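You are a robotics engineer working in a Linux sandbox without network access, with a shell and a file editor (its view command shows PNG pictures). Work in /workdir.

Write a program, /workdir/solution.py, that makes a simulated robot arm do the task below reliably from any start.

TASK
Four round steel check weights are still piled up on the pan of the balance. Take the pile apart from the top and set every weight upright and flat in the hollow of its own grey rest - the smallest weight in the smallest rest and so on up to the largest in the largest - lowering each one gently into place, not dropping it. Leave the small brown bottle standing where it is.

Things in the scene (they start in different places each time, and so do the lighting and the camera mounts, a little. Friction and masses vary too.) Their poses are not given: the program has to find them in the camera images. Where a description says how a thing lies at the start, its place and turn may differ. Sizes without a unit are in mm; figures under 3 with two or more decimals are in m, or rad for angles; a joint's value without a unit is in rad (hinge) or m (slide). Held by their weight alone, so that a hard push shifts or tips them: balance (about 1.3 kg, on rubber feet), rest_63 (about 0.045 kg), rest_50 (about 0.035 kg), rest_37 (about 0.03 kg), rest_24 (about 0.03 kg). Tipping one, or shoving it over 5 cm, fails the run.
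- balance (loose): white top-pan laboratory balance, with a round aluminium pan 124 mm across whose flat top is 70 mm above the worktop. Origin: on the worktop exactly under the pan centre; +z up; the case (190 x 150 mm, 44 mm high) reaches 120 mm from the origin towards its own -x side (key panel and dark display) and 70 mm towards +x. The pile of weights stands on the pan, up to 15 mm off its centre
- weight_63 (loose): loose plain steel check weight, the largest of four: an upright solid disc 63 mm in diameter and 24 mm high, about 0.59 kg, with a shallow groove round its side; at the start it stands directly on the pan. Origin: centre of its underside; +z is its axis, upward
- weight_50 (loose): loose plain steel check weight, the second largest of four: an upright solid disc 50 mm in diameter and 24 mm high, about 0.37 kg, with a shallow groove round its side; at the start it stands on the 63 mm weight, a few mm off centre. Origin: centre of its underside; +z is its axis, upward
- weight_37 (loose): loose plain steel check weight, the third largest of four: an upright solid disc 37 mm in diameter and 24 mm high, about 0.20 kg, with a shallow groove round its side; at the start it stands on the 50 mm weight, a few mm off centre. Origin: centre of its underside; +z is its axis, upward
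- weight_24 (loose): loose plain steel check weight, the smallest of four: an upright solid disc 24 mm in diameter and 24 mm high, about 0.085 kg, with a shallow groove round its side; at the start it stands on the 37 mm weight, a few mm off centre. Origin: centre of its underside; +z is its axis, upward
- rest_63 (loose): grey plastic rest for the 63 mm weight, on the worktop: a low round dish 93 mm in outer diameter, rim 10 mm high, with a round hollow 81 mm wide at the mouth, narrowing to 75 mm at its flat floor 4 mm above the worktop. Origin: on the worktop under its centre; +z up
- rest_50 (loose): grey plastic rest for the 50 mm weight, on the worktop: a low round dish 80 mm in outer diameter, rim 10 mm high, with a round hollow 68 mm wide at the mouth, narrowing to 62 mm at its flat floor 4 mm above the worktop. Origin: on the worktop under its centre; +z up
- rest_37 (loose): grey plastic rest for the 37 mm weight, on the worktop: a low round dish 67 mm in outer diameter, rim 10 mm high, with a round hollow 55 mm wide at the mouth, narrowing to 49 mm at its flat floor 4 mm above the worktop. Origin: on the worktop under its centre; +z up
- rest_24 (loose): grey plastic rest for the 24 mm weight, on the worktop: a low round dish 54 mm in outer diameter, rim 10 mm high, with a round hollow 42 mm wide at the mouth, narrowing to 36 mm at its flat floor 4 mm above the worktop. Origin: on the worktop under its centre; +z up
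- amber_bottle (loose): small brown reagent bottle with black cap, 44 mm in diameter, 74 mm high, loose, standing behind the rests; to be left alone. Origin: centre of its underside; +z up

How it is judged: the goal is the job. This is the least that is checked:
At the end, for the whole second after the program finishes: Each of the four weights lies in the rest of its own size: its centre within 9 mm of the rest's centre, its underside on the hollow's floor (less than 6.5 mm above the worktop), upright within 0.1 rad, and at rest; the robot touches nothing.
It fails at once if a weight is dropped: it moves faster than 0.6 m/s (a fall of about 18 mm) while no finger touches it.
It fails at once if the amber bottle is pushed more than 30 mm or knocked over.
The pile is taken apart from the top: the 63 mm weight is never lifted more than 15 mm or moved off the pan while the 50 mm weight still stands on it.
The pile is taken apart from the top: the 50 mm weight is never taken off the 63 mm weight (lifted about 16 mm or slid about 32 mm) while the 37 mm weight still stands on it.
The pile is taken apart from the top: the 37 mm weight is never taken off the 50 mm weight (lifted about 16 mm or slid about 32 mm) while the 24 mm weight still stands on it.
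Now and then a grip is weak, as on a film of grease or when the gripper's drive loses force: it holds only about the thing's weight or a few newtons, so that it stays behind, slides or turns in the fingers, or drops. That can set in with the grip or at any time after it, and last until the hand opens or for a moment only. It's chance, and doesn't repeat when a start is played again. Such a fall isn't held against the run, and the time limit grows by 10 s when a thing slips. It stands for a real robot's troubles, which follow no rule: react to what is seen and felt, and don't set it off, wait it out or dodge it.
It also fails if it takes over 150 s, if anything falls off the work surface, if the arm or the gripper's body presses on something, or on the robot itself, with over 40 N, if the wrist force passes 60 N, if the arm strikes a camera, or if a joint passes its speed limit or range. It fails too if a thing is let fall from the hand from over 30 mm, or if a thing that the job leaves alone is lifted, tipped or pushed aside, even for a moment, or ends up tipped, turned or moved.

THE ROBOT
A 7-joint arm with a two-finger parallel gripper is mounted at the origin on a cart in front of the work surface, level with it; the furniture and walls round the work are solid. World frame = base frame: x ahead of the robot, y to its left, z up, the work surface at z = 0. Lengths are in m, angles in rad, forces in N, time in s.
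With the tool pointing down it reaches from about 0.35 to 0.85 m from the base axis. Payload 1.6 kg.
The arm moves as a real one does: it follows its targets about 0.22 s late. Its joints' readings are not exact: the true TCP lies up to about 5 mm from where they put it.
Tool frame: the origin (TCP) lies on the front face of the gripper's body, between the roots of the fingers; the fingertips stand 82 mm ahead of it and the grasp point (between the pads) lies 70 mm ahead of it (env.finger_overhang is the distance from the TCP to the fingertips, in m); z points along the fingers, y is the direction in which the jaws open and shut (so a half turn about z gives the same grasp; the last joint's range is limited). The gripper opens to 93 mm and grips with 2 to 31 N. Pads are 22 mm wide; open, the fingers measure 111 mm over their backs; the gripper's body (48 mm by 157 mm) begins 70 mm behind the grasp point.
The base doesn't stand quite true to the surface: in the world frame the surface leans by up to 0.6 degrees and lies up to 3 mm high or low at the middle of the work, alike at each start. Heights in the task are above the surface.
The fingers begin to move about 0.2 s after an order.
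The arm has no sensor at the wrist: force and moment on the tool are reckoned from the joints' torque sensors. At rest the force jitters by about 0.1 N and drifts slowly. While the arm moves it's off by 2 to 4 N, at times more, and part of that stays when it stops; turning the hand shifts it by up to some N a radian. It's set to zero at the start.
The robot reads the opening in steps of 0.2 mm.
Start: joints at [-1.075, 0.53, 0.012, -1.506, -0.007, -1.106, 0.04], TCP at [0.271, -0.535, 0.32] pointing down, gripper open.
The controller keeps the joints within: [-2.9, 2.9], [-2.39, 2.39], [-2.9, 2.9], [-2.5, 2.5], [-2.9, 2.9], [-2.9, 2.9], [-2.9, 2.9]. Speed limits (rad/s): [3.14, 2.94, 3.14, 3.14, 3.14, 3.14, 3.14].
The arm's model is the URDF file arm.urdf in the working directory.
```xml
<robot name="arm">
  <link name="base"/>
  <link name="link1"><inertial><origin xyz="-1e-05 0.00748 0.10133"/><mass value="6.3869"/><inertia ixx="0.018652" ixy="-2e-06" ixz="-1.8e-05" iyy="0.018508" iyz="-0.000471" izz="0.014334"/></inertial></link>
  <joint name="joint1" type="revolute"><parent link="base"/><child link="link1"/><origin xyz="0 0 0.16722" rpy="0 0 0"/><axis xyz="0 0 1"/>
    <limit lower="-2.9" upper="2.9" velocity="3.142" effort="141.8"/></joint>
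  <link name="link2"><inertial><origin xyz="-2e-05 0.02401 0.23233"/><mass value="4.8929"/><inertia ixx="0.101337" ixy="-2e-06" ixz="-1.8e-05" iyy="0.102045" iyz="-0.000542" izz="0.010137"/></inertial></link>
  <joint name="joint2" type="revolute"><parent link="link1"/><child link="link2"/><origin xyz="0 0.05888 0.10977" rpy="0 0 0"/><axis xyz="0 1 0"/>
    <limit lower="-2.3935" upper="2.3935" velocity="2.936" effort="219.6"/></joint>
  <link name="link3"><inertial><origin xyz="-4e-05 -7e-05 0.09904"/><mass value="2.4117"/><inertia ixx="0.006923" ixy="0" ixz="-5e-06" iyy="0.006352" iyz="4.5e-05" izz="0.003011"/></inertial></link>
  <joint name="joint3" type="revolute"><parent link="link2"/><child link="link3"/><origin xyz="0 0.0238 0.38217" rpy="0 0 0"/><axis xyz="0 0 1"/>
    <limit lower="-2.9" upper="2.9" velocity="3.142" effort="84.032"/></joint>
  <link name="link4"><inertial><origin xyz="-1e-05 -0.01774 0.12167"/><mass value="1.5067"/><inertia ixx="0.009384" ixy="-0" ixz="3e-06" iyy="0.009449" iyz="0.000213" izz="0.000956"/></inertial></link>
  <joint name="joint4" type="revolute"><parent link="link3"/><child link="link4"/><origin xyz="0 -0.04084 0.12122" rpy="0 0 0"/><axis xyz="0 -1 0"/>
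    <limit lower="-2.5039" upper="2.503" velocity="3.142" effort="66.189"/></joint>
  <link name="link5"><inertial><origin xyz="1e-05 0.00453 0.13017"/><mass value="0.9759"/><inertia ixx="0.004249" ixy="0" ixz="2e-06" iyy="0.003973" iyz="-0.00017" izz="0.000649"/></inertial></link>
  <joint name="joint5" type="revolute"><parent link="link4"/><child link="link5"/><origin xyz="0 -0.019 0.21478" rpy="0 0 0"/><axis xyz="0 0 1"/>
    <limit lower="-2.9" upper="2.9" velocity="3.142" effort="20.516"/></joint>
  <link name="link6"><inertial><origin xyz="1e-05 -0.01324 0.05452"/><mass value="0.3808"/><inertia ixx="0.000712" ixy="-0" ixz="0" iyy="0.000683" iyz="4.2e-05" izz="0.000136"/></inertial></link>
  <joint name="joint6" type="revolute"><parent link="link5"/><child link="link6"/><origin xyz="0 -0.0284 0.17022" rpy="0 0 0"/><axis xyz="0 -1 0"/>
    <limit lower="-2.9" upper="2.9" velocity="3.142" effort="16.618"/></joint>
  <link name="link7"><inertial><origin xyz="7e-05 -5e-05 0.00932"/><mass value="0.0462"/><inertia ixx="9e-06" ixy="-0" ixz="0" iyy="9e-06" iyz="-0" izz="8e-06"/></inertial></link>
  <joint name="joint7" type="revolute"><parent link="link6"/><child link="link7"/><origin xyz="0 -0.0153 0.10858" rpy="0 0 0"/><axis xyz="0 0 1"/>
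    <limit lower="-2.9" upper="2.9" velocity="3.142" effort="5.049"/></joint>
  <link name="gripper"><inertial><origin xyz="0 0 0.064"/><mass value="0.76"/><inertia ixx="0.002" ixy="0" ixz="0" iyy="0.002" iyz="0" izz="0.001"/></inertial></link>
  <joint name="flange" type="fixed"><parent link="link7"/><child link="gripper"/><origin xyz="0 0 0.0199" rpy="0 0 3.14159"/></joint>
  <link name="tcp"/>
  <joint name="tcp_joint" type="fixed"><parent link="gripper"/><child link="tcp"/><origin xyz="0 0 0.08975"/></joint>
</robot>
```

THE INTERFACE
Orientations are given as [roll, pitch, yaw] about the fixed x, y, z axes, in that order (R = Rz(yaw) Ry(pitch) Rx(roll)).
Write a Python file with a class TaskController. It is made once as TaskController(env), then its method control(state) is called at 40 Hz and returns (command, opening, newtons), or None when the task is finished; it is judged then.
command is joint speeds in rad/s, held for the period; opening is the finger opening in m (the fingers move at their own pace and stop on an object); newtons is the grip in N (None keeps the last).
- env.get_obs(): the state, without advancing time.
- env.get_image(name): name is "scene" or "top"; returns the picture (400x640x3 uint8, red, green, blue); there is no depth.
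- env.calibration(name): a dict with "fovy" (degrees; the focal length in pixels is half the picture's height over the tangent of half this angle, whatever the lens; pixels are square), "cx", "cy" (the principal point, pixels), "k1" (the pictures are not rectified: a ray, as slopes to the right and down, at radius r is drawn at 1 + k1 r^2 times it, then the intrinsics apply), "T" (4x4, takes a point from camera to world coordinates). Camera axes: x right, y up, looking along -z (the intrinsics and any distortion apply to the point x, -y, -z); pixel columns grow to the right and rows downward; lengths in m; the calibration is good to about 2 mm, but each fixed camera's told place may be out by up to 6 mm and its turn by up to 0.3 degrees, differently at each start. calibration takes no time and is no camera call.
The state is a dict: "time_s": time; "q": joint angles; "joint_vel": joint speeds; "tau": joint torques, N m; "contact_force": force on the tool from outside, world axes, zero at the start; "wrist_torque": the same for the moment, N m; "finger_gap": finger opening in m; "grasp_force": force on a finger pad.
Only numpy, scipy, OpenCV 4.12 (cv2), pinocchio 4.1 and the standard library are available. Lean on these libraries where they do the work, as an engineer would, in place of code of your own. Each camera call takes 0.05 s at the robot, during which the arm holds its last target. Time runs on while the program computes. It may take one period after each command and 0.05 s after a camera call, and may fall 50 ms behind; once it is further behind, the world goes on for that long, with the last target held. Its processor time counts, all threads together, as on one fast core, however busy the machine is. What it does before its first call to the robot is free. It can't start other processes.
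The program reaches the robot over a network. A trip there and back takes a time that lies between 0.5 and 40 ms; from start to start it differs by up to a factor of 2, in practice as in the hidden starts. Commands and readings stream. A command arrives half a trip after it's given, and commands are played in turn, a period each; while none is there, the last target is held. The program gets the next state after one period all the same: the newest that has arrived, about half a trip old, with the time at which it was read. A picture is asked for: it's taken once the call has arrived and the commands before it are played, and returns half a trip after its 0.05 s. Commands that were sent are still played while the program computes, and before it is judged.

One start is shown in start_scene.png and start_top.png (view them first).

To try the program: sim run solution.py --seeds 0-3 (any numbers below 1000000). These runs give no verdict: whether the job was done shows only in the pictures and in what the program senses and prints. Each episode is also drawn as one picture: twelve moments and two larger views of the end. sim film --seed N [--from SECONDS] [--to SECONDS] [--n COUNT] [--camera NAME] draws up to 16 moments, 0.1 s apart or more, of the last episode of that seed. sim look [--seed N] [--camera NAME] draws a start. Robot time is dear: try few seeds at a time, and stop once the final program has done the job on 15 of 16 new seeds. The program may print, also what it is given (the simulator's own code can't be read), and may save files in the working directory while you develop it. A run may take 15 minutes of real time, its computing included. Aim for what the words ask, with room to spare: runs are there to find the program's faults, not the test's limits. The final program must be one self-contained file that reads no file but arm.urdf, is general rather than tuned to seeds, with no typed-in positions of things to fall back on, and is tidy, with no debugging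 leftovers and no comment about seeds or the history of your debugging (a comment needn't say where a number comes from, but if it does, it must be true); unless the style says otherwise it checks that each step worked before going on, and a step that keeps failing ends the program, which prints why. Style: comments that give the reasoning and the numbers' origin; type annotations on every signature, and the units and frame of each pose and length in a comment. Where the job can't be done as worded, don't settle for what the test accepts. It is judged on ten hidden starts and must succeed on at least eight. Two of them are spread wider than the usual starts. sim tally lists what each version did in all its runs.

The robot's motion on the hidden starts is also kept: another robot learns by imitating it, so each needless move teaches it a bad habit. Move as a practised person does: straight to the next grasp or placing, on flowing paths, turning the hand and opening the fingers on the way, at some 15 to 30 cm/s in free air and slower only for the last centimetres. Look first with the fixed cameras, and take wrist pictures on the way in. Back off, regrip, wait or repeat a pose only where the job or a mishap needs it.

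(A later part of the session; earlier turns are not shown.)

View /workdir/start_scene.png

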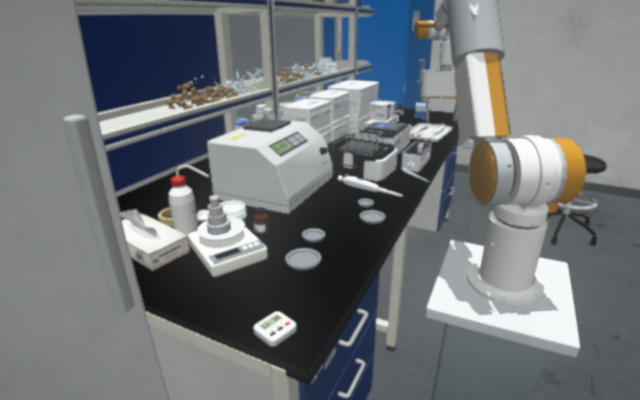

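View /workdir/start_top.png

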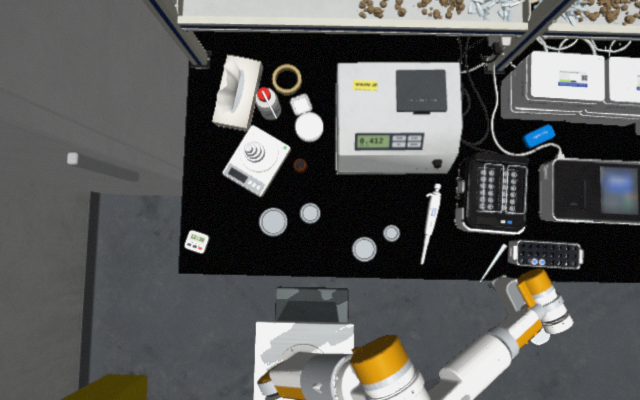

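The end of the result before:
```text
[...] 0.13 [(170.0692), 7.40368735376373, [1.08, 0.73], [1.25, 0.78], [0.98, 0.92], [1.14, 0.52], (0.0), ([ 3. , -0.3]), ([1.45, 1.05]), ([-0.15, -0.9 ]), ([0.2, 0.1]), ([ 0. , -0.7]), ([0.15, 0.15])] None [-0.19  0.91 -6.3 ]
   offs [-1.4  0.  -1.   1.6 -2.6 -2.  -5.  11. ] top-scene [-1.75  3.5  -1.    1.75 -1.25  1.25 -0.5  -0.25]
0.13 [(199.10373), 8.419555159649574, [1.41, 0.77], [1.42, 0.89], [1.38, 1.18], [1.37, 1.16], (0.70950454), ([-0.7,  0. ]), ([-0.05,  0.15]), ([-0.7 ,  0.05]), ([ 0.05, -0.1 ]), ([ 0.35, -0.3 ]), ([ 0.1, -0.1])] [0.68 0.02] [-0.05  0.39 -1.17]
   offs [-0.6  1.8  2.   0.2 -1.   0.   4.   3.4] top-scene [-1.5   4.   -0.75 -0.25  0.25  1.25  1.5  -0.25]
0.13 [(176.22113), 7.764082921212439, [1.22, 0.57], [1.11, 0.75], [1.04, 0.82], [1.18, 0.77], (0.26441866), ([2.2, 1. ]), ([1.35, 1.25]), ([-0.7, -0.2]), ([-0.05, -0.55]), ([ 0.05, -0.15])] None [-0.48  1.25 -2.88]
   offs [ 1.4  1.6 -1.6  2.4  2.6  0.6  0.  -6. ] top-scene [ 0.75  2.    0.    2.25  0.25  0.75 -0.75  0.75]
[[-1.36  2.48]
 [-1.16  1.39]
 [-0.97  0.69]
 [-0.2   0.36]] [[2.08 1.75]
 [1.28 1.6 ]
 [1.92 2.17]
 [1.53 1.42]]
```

View /workdir/m_top.png

View /workdir/m_scene.png

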